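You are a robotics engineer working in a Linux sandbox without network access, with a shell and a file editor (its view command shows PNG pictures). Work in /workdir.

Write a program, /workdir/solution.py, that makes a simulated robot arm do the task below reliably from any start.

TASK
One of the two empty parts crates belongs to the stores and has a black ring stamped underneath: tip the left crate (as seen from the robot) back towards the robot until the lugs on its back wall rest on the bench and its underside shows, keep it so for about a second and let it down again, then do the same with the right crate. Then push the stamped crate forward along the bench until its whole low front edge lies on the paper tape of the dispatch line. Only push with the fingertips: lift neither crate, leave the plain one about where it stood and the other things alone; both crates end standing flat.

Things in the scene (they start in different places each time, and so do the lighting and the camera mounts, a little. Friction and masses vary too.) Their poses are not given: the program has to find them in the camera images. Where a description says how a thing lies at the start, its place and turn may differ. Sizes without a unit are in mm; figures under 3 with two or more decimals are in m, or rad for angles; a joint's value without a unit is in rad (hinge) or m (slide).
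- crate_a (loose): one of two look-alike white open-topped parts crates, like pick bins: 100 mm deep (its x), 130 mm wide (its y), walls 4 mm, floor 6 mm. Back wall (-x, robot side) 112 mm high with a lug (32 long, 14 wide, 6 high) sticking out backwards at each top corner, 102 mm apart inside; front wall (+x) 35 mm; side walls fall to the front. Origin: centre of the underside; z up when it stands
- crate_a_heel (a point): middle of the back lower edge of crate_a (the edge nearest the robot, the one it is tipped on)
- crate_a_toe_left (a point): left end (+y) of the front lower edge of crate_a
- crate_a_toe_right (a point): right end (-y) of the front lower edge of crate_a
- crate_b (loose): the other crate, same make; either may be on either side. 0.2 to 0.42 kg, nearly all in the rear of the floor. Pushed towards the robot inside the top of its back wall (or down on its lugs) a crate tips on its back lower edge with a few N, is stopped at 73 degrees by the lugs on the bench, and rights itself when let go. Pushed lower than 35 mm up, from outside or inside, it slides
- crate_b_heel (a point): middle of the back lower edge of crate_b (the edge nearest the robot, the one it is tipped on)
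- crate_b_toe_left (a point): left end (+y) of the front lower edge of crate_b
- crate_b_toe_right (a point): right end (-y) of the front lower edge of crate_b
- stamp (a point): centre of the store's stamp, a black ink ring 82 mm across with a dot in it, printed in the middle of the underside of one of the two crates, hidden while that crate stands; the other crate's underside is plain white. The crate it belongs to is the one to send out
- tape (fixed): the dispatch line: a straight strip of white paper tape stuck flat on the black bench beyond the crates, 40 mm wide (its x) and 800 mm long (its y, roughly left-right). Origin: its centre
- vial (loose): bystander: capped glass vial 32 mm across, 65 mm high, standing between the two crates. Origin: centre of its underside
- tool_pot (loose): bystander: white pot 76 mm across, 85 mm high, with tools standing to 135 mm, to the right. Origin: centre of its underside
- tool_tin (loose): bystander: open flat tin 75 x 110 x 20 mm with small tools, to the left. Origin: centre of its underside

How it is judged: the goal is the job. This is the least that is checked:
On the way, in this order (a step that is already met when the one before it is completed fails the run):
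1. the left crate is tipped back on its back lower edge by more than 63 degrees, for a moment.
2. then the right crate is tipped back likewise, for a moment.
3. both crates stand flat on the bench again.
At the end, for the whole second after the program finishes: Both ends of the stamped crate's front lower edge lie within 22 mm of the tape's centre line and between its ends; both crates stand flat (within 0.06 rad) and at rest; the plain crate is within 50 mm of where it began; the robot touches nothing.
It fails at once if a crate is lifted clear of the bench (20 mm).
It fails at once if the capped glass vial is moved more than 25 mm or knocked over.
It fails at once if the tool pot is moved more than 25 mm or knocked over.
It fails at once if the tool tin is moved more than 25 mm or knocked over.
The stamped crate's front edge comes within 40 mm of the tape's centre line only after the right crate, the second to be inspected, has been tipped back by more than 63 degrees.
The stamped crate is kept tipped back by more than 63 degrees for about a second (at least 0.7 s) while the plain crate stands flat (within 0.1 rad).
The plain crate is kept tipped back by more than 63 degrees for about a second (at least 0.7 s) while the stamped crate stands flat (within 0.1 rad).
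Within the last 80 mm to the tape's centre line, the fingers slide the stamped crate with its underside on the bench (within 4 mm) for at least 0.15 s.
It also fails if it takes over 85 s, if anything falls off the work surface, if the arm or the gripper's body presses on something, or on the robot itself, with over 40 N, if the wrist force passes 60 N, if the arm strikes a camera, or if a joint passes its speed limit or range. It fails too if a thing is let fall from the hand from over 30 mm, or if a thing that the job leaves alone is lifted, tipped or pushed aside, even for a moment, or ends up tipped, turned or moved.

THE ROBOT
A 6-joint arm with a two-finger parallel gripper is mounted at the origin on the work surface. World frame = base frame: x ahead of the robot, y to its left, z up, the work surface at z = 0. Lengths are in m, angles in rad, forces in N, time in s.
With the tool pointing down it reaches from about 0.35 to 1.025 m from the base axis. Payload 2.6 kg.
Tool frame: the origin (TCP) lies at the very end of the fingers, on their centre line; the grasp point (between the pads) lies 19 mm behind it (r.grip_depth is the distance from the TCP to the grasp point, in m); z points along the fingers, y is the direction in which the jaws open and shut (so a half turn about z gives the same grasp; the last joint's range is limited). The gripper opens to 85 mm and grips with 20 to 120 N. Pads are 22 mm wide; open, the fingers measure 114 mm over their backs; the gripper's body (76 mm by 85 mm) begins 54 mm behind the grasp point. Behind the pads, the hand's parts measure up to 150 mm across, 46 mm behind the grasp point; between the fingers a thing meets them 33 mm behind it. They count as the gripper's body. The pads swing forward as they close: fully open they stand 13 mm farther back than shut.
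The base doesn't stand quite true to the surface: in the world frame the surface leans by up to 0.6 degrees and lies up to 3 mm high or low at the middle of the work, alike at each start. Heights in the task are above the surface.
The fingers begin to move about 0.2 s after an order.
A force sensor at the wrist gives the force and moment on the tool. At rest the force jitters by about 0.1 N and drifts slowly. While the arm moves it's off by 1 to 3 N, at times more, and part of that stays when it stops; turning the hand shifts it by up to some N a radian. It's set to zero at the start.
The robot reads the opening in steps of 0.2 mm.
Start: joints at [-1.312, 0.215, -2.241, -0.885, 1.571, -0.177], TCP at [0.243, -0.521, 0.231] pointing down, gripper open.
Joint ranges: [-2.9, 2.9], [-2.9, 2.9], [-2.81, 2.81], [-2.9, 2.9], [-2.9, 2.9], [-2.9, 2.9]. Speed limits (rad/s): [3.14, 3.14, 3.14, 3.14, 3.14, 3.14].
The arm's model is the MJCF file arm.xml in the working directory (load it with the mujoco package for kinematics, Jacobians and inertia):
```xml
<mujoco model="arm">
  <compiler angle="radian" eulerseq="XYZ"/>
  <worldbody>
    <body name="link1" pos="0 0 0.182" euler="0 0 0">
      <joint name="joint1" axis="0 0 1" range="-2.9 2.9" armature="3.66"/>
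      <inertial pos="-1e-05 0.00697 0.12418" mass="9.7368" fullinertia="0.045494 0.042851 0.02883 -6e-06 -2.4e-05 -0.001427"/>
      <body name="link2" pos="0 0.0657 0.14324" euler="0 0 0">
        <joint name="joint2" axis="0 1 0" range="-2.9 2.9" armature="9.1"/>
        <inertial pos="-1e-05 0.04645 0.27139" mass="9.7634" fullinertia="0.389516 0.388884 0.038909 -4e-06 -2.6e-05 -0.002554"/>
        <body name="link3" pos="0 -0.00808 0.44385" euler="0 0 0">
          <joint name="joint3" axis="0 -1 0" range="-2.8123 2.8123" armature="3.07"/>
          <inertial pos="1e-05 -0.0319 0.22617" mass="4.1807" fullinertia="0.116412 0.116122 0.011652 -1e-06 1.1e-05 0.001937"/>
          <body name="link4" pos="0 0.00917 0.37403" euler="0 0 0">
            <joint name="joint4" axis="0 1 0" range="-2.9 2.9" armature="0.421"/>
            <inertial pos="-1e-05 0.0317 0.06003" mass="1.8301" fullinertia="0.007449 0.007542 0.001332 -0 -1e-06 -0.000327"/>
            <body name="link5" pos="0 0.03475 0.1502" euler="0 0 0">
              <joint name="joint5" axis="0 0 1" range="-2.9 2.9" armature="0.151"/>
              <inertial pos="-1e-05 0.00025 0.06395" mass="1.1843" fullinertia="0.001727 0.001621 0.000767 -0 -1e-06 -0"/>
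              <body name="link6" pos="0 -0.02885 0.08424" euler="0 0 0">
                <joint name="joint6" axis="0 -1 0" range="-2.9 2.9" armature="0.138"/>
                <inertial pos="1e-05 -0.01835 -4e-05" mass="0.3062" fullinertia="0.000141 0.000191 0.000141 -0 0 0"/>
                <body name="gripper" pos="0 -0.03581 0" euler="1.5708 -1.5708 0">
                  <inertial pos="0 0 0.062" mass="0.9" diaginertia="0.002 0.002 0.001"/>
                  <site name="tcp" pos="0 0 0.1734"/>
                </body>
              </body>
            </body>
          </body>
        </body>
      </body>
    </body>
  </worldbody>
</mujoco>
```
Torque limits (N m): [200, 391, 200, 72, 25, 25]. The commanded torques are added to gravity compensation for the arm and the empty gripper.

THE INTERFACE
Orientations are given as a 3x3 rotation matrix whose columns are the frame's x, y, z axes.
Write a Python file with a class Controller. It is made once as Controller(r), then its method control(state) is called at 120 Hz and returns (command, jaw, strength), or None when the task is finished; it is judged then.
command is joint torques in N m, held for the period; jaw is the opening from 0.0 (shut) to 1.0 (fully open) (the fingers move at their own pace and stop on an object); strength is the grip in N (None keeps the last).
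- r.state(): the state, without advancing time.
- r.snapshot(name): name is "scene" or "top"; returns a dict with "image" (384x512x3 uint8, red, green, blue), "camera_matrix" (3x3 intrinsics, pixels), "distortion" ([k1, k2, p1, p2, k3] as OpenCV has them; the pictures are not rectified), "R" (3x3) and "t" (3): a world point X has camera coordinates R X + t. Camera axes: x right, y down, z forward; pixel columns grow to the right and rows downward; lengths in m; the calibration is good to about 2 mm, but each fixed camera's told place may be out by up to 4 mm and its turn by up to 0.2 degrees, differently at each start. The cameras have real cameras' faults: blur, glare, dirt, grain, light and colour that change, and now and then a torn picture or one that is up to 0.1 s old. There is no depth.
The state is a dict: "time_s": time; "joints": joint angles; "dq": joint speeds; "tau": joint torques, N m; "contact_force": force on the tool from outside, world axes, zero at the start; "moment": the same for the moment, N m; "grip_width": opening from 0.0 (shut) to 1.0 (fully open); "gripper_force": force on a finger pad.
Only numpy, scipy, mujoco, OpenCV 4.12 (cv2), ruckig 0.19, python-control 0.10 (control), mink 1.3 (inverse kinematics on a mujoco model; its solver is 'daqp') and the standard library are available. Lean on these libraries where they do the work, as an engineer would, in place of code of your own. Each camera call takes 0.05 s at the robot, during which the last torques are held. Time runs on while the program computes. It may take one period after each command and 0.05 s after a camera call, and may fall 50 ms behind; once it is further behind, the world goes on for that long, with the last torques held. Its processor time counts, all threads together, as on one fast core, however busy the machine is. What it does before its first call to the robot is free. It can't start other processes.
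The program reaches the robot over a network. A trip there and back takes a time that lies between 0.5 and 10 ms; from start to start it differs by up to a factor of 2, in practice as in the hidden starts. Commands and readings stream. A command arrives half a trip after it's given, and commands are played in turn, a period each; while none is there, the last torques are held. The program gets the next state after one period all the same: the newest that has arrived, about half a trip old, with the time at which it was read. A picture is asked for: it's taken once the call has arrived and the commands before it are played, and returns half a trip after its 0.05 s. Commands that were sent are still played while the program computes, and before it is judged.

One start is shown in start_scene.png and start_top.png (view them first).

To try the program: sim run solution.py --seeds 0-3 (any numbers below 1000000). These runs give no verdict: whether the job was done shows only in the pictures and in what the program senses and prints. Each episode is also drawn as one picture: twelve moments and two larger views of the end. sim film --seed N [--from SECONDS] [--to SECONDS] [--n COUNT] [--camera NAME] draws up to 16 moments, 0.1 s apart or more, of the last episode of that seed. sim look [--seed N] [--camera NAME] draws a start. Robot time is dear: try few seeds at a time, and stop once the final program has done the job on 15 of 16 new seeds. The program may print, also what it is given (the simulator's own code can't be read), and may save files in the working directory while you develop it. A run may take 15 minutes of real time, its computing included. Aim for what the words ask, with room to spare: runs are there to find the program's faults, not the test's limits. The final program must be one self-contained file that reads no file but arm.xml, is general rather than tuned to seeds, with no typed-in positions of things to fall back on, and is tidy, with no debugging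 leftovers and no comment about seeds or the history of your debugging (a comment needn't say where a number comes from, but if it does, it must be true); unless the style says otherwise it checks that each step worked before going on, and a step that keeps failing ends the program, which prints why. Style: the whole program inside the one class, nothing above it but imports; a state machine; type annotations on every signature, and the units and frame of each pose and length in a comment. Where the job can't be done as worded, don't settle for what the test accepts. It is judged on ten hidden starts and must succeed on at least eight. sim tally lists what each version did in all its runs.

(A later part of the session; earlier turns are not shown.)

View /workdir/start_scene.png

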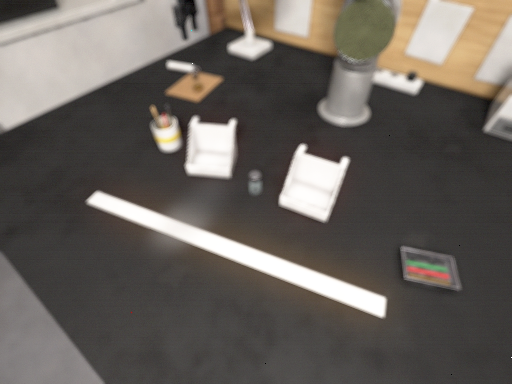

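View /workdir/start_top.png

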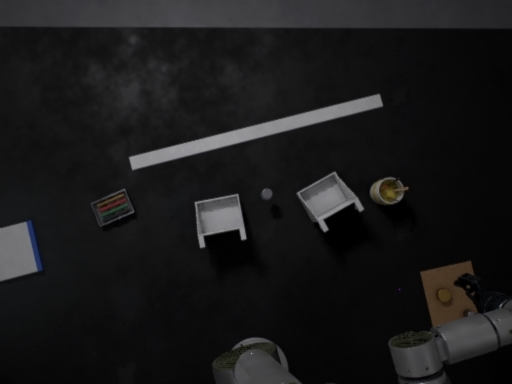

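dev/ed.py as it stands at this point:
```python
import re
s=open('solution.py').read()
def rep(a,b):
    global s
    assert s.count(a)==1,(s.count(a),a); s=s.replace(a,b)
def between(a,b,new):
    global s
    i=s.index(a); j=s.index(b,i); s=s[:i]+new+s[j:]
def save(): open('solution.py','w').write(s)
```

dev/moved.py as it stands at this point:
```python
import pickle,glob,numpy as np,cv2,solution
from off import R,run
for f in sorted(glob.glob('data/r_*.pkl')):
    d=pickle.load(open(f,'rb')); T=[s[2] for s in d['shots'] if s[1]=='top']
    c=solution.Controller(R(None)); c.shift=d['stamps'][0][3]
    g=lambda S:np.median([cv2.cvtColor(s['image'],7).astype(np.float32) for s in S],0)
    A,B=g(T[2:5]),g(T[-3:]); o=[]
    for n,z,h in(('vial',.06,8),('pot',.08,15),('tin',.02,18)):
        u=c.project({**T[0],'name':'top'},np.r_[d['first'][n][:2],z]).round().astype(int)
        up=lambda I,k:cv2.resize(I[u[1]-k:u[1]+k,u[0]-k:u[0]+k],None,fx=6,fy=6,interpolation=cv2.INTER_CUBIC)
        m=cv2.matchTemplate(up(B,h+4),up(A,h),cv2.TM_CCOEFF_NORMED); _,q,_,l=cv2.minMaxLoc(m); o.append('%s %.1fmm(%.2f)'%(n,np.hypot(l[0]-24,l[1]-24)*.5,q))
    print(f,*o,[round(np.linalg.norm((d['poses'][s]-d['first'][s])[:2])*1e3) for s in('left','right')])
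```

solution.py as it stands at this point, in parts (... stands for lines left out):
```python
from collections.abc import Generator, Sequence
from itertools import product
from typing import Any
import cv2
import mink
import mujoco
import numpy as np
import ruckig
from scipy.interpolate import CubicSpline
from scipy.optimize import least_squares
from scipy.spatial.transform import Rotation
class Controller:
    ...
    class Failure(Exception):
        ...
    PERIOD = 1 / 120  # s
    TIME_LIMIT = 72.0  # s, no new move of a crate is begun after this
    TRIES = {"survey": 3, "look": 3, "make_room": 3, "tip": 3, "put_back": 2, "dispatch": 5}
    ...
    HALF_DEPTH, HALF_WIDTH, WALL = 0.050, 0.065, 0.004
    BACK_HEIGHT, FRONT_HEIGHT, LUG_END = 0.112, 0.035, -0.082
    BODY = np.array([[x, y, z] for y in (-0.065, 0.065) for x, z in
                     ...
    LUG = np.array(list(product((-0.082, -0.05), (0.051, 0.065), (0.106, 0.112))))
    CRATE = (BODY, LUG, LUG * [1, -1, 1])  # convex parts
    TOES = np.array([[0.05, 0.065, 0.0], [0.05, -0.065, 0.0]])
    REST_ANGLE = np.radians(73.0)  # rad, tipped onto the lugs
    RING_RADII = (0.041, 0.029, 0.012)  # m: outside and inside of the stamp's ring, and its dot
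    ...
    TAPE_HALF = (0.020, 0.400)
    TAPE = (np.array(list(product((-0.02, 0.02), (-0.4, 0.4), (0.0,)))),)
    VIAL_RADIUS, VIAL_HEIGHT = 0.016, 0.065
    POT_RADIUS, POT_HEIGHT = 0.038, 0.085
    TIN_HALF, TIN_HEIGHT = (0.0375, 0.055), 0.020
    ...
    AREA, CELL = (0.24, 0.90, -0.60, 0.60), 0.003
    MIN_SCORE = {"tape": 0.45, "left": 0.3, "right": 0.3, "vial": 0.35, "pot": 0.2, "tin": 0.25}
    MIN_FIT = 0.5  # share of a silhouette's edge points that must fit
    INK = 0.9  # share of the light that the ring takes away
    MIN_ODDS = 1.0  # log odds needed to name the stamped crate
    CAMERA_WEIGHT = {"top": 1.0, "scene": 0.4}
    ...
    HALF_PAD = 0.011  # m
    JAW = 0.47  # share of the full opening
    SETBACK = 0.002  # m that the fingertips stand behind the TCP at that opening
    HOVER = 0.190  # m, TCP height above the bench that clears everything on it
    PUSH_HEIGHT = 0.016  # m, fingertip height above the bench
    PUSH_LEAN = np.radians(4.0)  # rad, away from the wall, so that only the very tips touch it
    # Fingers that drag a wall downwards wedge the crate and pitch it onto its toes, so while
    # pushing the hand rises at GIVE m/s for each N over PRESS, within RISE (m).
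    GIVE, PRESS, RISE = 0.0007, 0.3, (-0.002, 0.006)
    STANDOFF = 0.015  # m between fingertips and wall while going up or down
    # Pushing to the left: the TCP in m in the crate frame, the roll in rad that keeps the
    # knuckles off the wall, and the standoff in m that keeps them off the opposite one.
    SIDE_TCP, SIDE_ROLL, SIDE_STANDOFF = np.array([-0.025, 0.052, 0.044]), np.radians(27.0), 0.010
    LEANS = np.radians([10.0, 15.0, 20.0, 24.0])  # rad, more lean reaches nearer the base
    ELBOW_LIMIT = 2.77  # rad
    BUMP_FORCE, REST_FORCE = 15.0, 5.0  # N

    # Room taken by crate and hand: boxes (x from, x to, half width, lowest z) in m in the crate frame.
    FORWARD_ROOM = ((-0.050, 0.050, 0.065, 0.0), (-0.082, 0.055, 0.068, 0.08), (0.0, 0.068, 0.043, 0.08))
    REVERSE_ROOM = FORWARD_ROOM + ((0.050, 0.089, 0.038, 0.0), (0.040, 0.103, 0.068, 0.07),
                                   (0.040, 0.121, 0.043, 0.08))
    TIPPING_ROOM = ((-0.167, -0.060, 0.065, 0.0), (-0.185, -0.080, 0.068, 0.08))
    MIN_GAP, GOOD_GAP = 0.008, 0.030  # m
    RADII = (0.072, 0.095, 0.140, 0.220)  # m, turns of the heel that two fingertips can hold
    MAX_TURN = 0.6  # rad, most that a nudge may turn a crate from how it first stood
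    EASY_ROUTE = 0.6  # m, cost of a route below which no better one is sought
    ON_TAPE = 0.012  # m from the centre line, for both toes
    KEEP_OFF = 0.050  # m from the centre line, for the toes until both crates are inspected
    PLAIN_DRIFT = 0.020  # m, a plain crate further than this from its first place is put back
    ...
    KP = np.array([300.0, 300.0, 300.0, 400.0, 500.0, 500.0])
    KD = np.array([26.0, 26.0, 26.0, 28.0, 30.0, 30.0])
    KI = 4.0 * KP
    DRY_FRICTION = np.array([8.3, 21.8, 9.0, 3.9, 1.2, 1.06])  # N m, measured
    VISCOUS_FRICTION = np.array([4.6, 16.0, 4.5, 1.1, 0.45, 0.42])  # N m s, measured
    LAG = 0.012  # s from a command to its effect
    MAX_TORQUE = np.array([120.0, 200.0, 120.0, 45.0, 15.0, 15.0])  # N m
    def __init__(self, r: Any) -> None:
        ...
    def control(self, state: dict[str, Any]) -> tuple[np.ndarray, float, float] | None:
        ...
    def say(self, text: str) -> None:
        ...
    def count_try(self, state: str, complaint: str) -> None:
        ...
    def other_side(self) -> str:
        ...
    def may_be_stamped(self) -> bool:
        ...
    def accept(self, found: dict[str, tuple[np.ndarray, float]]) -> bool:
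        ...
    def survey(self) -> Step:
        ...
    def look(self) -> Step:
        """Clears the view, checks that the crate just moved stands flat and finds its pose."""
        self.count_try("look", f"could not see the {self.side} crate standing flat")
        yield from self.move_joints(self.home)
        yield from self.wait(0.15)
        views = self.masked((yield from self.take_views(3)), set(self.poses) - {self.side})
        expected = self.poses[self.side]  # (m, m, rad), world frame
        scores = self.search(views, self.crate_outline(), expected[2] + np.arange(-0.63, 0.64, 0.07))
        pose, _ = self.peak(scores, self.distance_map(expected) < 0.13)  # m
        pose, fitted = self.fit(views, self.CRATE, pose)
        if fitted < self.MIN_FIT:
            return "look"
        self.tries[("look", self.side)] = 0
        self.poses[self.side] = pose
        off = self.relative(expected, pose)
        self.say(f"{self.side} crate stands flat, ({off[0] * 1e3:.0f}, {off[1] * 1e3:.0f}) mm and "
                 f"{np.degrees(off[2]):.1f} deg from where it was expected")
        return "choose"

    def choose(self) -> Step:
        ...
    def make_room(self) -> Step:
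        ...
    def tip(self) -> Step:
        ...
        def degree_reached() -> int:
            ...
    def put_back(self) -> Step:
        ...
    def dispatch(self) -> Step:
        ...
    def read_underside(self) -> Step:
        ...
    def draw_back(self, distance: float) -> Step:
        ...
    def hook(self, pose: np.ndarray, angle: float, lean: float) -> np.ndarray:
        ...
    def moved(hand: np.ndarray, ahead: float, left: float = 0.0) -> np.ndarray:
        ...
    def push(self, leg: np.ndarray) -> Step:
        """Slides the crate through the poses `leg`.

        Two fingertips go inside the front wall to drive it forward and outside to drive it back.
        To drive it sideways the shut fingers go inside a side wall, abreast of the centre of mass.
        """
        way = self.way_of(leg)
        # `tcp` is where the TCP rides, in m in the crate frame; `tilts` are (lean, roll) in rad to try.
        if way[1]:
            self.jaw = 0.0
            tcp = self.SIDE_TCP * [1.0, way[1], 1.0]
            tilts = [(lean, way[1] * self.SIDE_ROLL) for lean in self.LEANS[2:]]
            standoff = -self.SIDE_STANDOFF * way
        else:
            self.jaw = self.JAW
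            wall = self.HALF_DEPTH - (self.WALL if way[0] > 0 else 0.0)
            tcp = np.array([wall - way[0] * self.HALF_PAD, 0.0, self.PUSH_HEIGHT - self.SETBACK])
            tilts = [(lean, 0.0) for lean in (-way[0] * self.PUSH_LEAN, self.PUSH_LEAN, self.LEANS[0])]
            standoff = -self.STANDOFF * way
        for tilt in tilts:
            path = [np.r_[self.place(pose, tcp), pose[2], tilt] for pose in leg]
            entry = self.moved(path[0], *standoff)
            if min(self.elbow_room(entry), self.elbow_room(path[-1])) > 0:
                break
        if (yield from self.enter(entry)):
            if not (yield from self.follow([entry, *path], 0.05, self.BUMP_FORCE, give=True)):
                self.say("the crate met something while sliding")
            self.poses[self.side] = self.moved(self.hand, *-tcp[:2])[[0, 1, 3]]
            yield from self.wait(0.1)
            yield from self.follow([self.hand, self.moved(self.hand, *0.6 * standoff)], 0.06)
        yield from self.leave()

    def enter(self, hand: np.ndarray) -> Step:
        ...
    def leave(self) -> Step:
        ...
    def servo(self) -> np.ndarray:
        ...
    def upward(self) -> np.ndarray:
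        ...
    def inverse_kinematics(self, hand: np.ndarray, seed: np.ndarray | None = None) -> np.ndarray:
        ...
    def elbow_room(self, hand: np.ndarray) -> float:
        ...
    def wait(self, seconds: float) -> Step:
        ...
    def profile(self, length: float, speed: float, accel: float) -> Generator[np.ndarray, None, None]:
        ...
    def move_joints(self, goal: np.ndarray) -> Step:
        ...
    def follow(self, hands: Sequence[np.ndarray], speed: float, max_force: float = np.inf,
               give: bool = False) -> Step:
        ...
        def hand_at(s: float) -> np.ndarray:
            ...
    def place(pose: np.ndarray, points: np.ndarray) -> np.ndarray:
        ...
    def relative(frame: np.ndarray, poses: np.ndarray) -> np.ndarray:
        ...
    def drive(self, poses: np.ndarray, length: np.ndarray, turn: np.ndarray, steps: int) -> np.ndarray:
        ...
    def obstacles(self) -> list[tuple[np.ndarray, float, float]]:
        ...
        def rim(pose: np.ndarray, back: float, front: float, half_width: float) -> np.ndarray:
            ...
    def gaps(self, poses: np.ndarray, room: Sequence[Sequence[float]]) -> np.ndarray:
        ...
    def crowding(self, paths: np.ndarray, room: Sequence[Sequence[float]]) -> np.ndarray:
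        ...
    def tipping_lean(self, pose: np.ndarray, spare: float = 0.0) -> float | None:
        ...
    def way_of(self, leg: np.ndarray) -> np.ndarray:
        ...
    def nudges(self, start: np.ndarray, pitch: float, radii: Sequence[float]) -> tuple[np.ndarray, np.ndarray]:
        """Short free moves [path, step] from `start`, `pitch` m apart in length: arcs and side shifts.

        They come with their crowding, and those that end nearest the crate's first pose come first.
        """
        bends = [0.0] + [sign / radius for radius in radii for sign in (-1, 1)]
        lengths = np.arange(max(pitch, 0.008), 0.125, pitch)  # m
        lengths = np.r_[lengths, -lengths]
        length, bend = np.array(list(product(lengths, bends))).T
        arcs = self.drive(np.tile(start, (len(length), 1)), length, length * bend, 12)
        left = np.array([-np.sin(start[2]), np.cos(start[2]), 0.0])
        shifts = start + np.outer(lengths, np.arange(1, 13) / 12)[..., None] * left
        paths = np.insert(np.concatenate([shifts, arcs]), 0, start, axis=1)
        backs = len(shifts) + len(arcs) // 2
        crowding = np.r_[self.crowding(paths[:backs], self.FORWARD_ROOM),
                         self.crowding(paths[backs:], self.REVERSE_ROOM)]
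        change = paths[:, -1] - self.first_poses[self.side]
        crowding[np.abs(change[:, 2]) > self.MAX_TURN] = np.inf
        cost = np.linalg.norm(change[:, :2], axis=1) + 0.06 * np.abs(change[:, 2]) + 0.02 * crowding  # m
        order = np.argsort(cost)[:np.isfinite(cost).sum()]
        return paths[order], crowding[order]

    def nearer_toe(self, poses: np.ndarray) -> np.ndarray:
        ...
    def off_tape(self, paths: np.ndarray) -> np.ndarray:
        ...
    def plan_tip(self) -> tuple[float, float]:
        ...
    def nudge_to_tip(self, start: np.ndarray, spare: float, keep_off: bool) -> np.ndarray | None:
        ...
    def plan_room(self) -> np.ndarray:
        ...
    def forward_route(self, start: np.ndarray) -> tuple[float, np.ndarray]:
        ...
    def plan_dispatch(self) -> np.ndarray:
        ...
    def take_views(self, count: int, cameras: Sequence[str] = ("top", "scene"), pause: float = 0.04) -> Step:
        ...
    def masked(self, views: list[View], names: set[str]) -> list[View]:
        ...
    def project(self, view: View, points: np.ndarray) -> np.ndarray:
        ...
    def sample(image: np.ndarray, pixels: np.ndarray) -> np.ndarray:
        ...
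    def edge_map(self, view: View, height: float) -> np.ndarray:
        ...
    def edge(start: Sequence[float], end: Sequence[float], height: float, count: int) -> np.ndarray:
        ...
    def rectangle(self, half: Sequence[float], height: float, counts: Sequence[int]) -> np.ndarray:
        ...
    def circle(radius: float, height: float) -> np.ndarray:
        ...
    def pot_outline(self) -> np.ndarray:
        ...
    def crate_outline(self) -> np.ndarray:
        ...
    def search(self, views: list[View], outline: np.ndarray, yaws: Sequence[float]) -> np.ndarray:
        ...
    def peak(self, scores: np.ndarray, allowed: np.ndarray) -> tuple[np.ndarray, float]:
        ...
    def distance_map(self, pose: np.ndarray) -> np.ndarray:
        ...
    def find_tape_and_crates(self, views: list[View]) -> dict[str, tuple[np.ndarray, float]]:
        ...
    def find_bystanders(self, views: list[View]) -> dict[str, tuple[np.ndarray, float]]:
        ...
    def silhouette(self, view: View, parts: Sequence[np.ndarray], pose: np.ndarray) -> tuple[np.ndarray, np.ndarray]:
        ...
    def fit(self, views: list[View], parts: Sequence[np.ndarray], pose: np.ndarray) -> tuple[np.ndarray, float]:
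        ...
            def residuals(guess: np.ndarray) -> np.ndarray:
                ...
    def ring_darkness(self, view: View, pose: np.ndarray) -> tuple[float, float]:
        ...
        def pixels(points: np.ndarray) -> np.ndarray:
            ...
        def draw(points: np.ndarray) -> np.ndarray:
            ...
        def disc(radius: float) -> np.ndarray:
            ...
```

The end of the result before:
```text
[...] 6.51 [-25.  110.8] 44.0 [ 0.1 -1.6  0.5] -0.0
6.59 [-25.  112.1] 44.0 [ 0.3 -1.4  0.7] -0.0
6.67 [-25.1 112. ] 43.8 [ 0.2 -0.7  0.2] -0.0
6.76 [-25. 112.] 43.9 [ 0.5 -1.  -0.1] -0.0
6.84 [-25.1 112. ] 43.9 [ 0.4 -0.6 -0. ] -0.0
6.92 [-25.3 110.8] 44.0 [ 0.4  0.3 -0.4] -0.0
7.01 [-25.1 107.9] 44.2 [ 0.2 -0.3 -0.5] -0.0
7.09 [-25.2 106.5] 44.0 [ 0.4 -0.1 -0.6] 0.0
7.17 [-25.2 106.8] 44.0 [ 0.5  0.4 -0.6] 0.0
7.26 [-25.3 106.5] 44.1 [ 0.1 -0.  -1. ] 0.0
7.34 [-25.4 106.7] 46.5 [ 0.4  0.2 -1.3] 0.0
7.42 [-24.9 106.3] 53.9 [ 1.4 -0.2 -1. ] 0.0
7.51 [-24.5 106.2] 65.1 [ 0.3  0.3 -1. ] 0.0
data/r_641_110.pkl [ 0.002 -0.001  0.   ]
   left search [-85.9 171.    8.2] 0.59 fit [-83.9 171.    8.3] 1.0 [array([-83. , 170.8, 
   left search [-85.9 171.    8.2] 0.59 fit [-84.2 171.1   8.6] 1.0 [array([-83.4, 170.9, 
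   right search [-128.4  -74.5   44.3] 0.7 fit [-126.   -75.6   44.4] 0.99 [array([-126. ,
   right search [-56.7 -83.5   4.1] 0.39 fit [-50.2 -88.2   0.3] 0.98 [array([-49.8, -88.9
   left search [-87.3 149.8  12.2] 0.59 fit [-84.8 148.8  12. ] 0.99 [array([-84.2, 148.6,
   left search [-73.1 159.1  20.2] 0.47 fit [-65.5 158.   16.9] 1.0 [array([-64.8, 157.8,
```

```bash
cd /workdir/dev; cat > e14.py <<'E'
from ed import *
rep('[-0.025, 0.052, 0.044]','[-0.012, 0.054, 0.042]')
rep('for lean in self.LEANS[2:]','for lean in self.LEANS[1:]')
rep('0.06 * np.abs(change[:, 2]) + 0.02 * crowding','0.04 * np.abs(change[:, 2]) + 0.012 * crowding')
save()
E
python e14.py; cd ..; cat solution.py dev/devtail.py > dev.py; sim run dev.py --seeds 300,302,306,3 | grep -v "printed\|rests\|found" | sed 's/peaks (.*limit)//; s/from where it was expected//'; cd dev; python moved.py | grep "641_\|618_\|522_1\|542_"; sim tally | tail -1
```

```text
seed 300: ran (56.98 s, 1.23 s of it while the program computed)
  : {'wrist_N': 9.31, 'joint_speed': 0.48}
    [ 10.6 s] left crate stands flat, (3, -1) mm and 3.4 deg 
    [ 17.9 s] ring darkness -0.11 +- 0.47
    [ 23.6 s] left crate stands flat, (-0, 0) mm and 0.0 deg 
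    [ 30.8 s] ring darkness 1.07 +- 0.34
    [ 36.4 s] right crate stands flat, (-0, 0) mm and -0.2 deg 
    [ 46.3 s] right crate stands flat, (-0, 2) mm and 0.3 deg 
    [ 55.5 s] left crate stands flat, (3, -1) mm and -2.8 deg 
    [ 55.7 s] done: the right crate's toes are [-1.  0.] mm from the tape's centre line
    saved 641_110
seed 302: ran (56.36 s, 1.57 s of it while the program computed)
  : {'wrist_N': 8.74, 'joint_speed': 0.48}
    [ 10.8 s] left crate stands flat, (5, -1) mm and 4.2 deg 
    [ 19.8 s] left crate stands flat, (3, 2) mm and 0.4 deg 
    [ 27.1 s] ring darkness 1.11 +- 0.23
    [ 32.8 s] left crate stands flat, (-0, 0) mm and 0.3 deg 
    [ 39.9 s] ring darkness -0.12 +- 0.26
    [ 45.4 s] right crate stands flat, (-0, -0) mm and -0.4 deg 
    [ 54.9 s] left crate stands flat, (1, -1) mm and 0.2 deg 
    [ 55.1 s] done: the left crate's toes are [1. 1.] mm from the tape's centre line
    saved 618_94
seed 306: ran (61.09 s, 1.68 s of it while the program computed)
  : {'wrist_N': 10.45, 'joint_speed': 0.48}
    [ 10.4 s] left crate stands flat, (3, -1) mm and 2.6 deg 
    [ 17.6 s] ring darkness 0.15 +- 0.15
    [ 23.3 s] left crate stands flat, (-0, -0) mm and -0.1 deg 
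    [ 30.4 s] ring darkness 1.05 +- 0.16
    [ 30.4 s] drawing it 48 mm back
    [ 36.9 s] right crate stands flat, (-1, 1) mm and 0.1 deg 
    [ 50.8 s] right crate stands flat, (1, 2) mm and 0.7 deg 
    [ 59.6 s] left crate stands flat, (2, -1) mm and -2.8 deg 
    [ 59.8 s] done: the right crate's toes are [-0.  1.] mm from the tape's centre line
    saved 522_134
seed 3: ran (47.03 s, 1.94 s of it while the program computed)
  : {'wrist_N': 8.27, 'joint_speed': 0.48}
    [  9.1 s] ring darkness -0.04 +- 0.33
    [ 15.0 s] left crate stands flat, (-0, -0) mm and -0.0 deg 
    [ 22.8 s] right crate stands flat, (1, -1) mm and 2.4 deg 
    [ 29.9 s] ring darkness 1.03 +- 0.13
    [ 35.3 s] right crate stands flat, (-0, 0) mm and -0.1 deg 
    [ 45.5 s] right crate stands flat, (1, 1) mm and 0.7 deg 
    [ 45.7 s] done: the right crate's toes are [-0.  1.] mm from the tape's centre line
    saved 542_274
seed 3 drawn, picture: /workdir/pics/film_78_3.png
seed 300 drawn, picture: /workdir/pics/film_78_300.png
seed 302 drawn, picture: /workdir/pics/film_78_302.png
seed 306 drawn, picture: /workdir/pics/film_78_306.png
4 run
data/r_522_134.pkl vial 0.0mm(1.00) pot 0.0mm(1.00) tin 0.0mm(0.99) [7, 213]
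data/r_542_274.pkl vial 0.0mm(1.00) pot 0.5mm(0.81) tin 0.0mm(1.00) [0, 121]
data/r_618_94.pkl vial 0.0mm(1.00) pot 0.0mm(1.00) tin 0.0mm(0.99) [66, 0]
data/r_641_110.pkl vial 0.0mm(0.95) pot 0.0mm(1.00) tin 0.0mm(1.00) [10, 77]
The program as it stands hasn't run.
```

```bash
cd /workdir; sed -i 's/\[-0.012, 0.054, 0.042\]/[-0.016, 0.054, 0.042]/' solution.py; sed -i 's/abreast of the centre of mass/abreast of the centre of friction/' solution.py; awk 'length>120' solution.py; md5sum solution.py; sim run solution.py --seeds 400-407 > dev/f1.out 2>&1; grep -v "printed\|found\|drawn\|rests" dev/f1.out | sed 's/peaks (.*limit)//; s/from where it was expected//'
```

```text
0fbd6e1eddc0f50cb8d8dc0453105f46  solution.py
seed 400: ran (39.48 s, 0.83 s of it while the program computed)
  : {'wrist_N': 10.56, 'joint_speed': 0.48}
    [  8.9 s] ring darkness 0.78 +- 0.36
    [  8.9 s] drawing it 16 mm back
    [ 15.2 s] left crate stands flat, (-0, 1) mm and -0.1 deg 
    [ 22.4 s] ring darkness -0.01 +- 0.34
    [ 27.9 s] right crate stands flat, (-0, 0) mm and -0.0 deg 
    [ 38.0 s] left crate stands flat, (3, 1) mm and 0.5 deg 
    [ 38.2 s] done: the left crate's toes are [2. 4.] mm from the tape's centre line
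seed 401: ran (41.37 s, 0.9 s of it while the program computed)
  : {'wrist_N': 10.36, 'joint_speed': 0.48}
    [  9.0 s] ring darkness 0.48 +- 0.53
    [ 15.0 s] left crate stands flat, (-1, -0) mm and -0.3 deg 
    [ 22.2 s] ring darkness 0.03 +- 0.16
    [ 27.8 s] right crate stands flat, (-0, 0) mm and 0.1 deg 
    [ 39.9 s] left crate stands flat, (1, -1) mm and -0.5 deg 
    [ 40.1 s] done: the left crate's toes are [ 6. -4.] mm from the tape's centre line
seed 402: ran (41.01 s, 0.88 s of it while the program computed)
  : {'wrist_N': 9.6, 'joint_speed': 0.48}
    [  8.7 s] ring darkness 0.22 +- 0.40
    [ 14.5 s] left crate stands flat, (-0, -0) mm and -0.6 deg 
    [ 21.7 s] ring darkness 1.06 +- 0.22
    [ 27.2 s] right crate stands flat, (-0, -0) mm and -0.0 deg 
    [ 39.5 s] right crate stands flat, (-4, 1) mm and 0.2 deg 
    [ 39.7 s] done: the right crate's toes are [-5. -4.] mm from the tape's centre line
seed 403: ran (40.61 s, 0.82 s of it while the program computed)
  : {'wrist_N': 9.62, 'joint_speed': 0.48}
    [  8.9 s] ring darkness 0.31 +- 0.67
    [  8.9 s] drawing it 80 mm back
    [ 16.2 s] left crate stands flat, (-2, 1) mm and -0.1 deg 
    [ 23.3 s] ring darkness -0.25 +- 0.21
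    [ 28.8 s] right crate stands flat, (-0, 0) mm and -0.0 deg 
    [ 39.1 s] left crate stands flat, (1, 0) mm and -0.4 deg 
    [ 39.3 s] done: the left crate's toes are [1. 0.] mm from the tape's centre line
seed 404: ran (40.03 s, 0.91 s of it while the program computed)
  : {'wrist_N': 9.6, 'joint_speed': 0.48}
    [  8.9 s] ring darkness 1.10 +- 0.61
    [  8.9 s] drawing it 80 mm back
    [ 16.2 s] left crate stands flat, (-0, 2) mm and 1.1 deg 
    [ 23.4 s] ring darkness 0.06 +- 0.16
    [ 28.8 s] right crate stands flat, (-0, -0) mm and -0.0 deg 
    [ 38.6 s] left crate stands flat, (1, 0) mm and -0.2 deg 
    [ 38.7 s] done: the left crate's toes are [1. 1.] mm from the tape's centre line
seed 405: ran (39.27 s, 0.88 s of it while the program computed)
  : {'wrist_N': 8.53, 'joint_speed': 0.48}
    [  8.7 s] ring darkness 0.92 +- 0.65
    [  8.7 s] drawing it 16 mm back
    [ 15.1 s] left crate stands flat, (2, 1) mm and 0.5 deg 
    [ 22.1 s] ring darkness 0.18 +- 0.17
    [ 27.6 s] right crate stands flat, (-0, 0) mm and -0.1 deg 
    [ 37.8 s] left crate stands flat, (-5, 0) mm and -0.1 deg 
    [ 38.0 s] done: the left crate's toes are [-4. -5.] mm from the tape's centre line
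seed 406: ran (40.58 s, 1.27 s of it while the program computed)
  : {'wrist_N': 8.78, 'joint_speed': 0.48}
    [  9.1 s] ring darkness 0.69 +- 0.41
    [  9.1 s] drawing it 88 mm back
    [ 16.6 s] left crate stands flat, (-1, 2) mm and -0.1 deg 
    [ 23.5 s] ring darkness -0.01 +- 0.07
    [ 28.9 s] right crate stands flat, (-0, 0) mm and 0.1 deg 
    [ 39.0 s] left crate stands flat, (-1, 0) mm and 0.1 deg 
    [ 39.3 s] done: the left crate's toes are [-1. -1.] mm from the tape's centre line
seed 407: ran (40.97 s, 1.31 s of it while the program computed)
  : {'wrist_N': 11.36, 'joint_speed': 0.48}
    [  9.1 s] ring darkness 0.90 +- 0.38
    [  9.1 s] drawing it 80 mm back
    [ 16.5 s] left crate stands flat, (-2, 1) mm and -0.2 deg 
    [ 23.6 s] ring darkness -0.05 +- 0.09
    [ 29.2 s] right crate stands flat, (-0, 0) mm and 0.1 deg 
    [ 39.5 s] left crate stands flat, (1, 1) mm and -0.3 deg 
    [ 39.7 s] done: the left crate's toes are [1. 0.] mm from the tape's centre line
8 run
```

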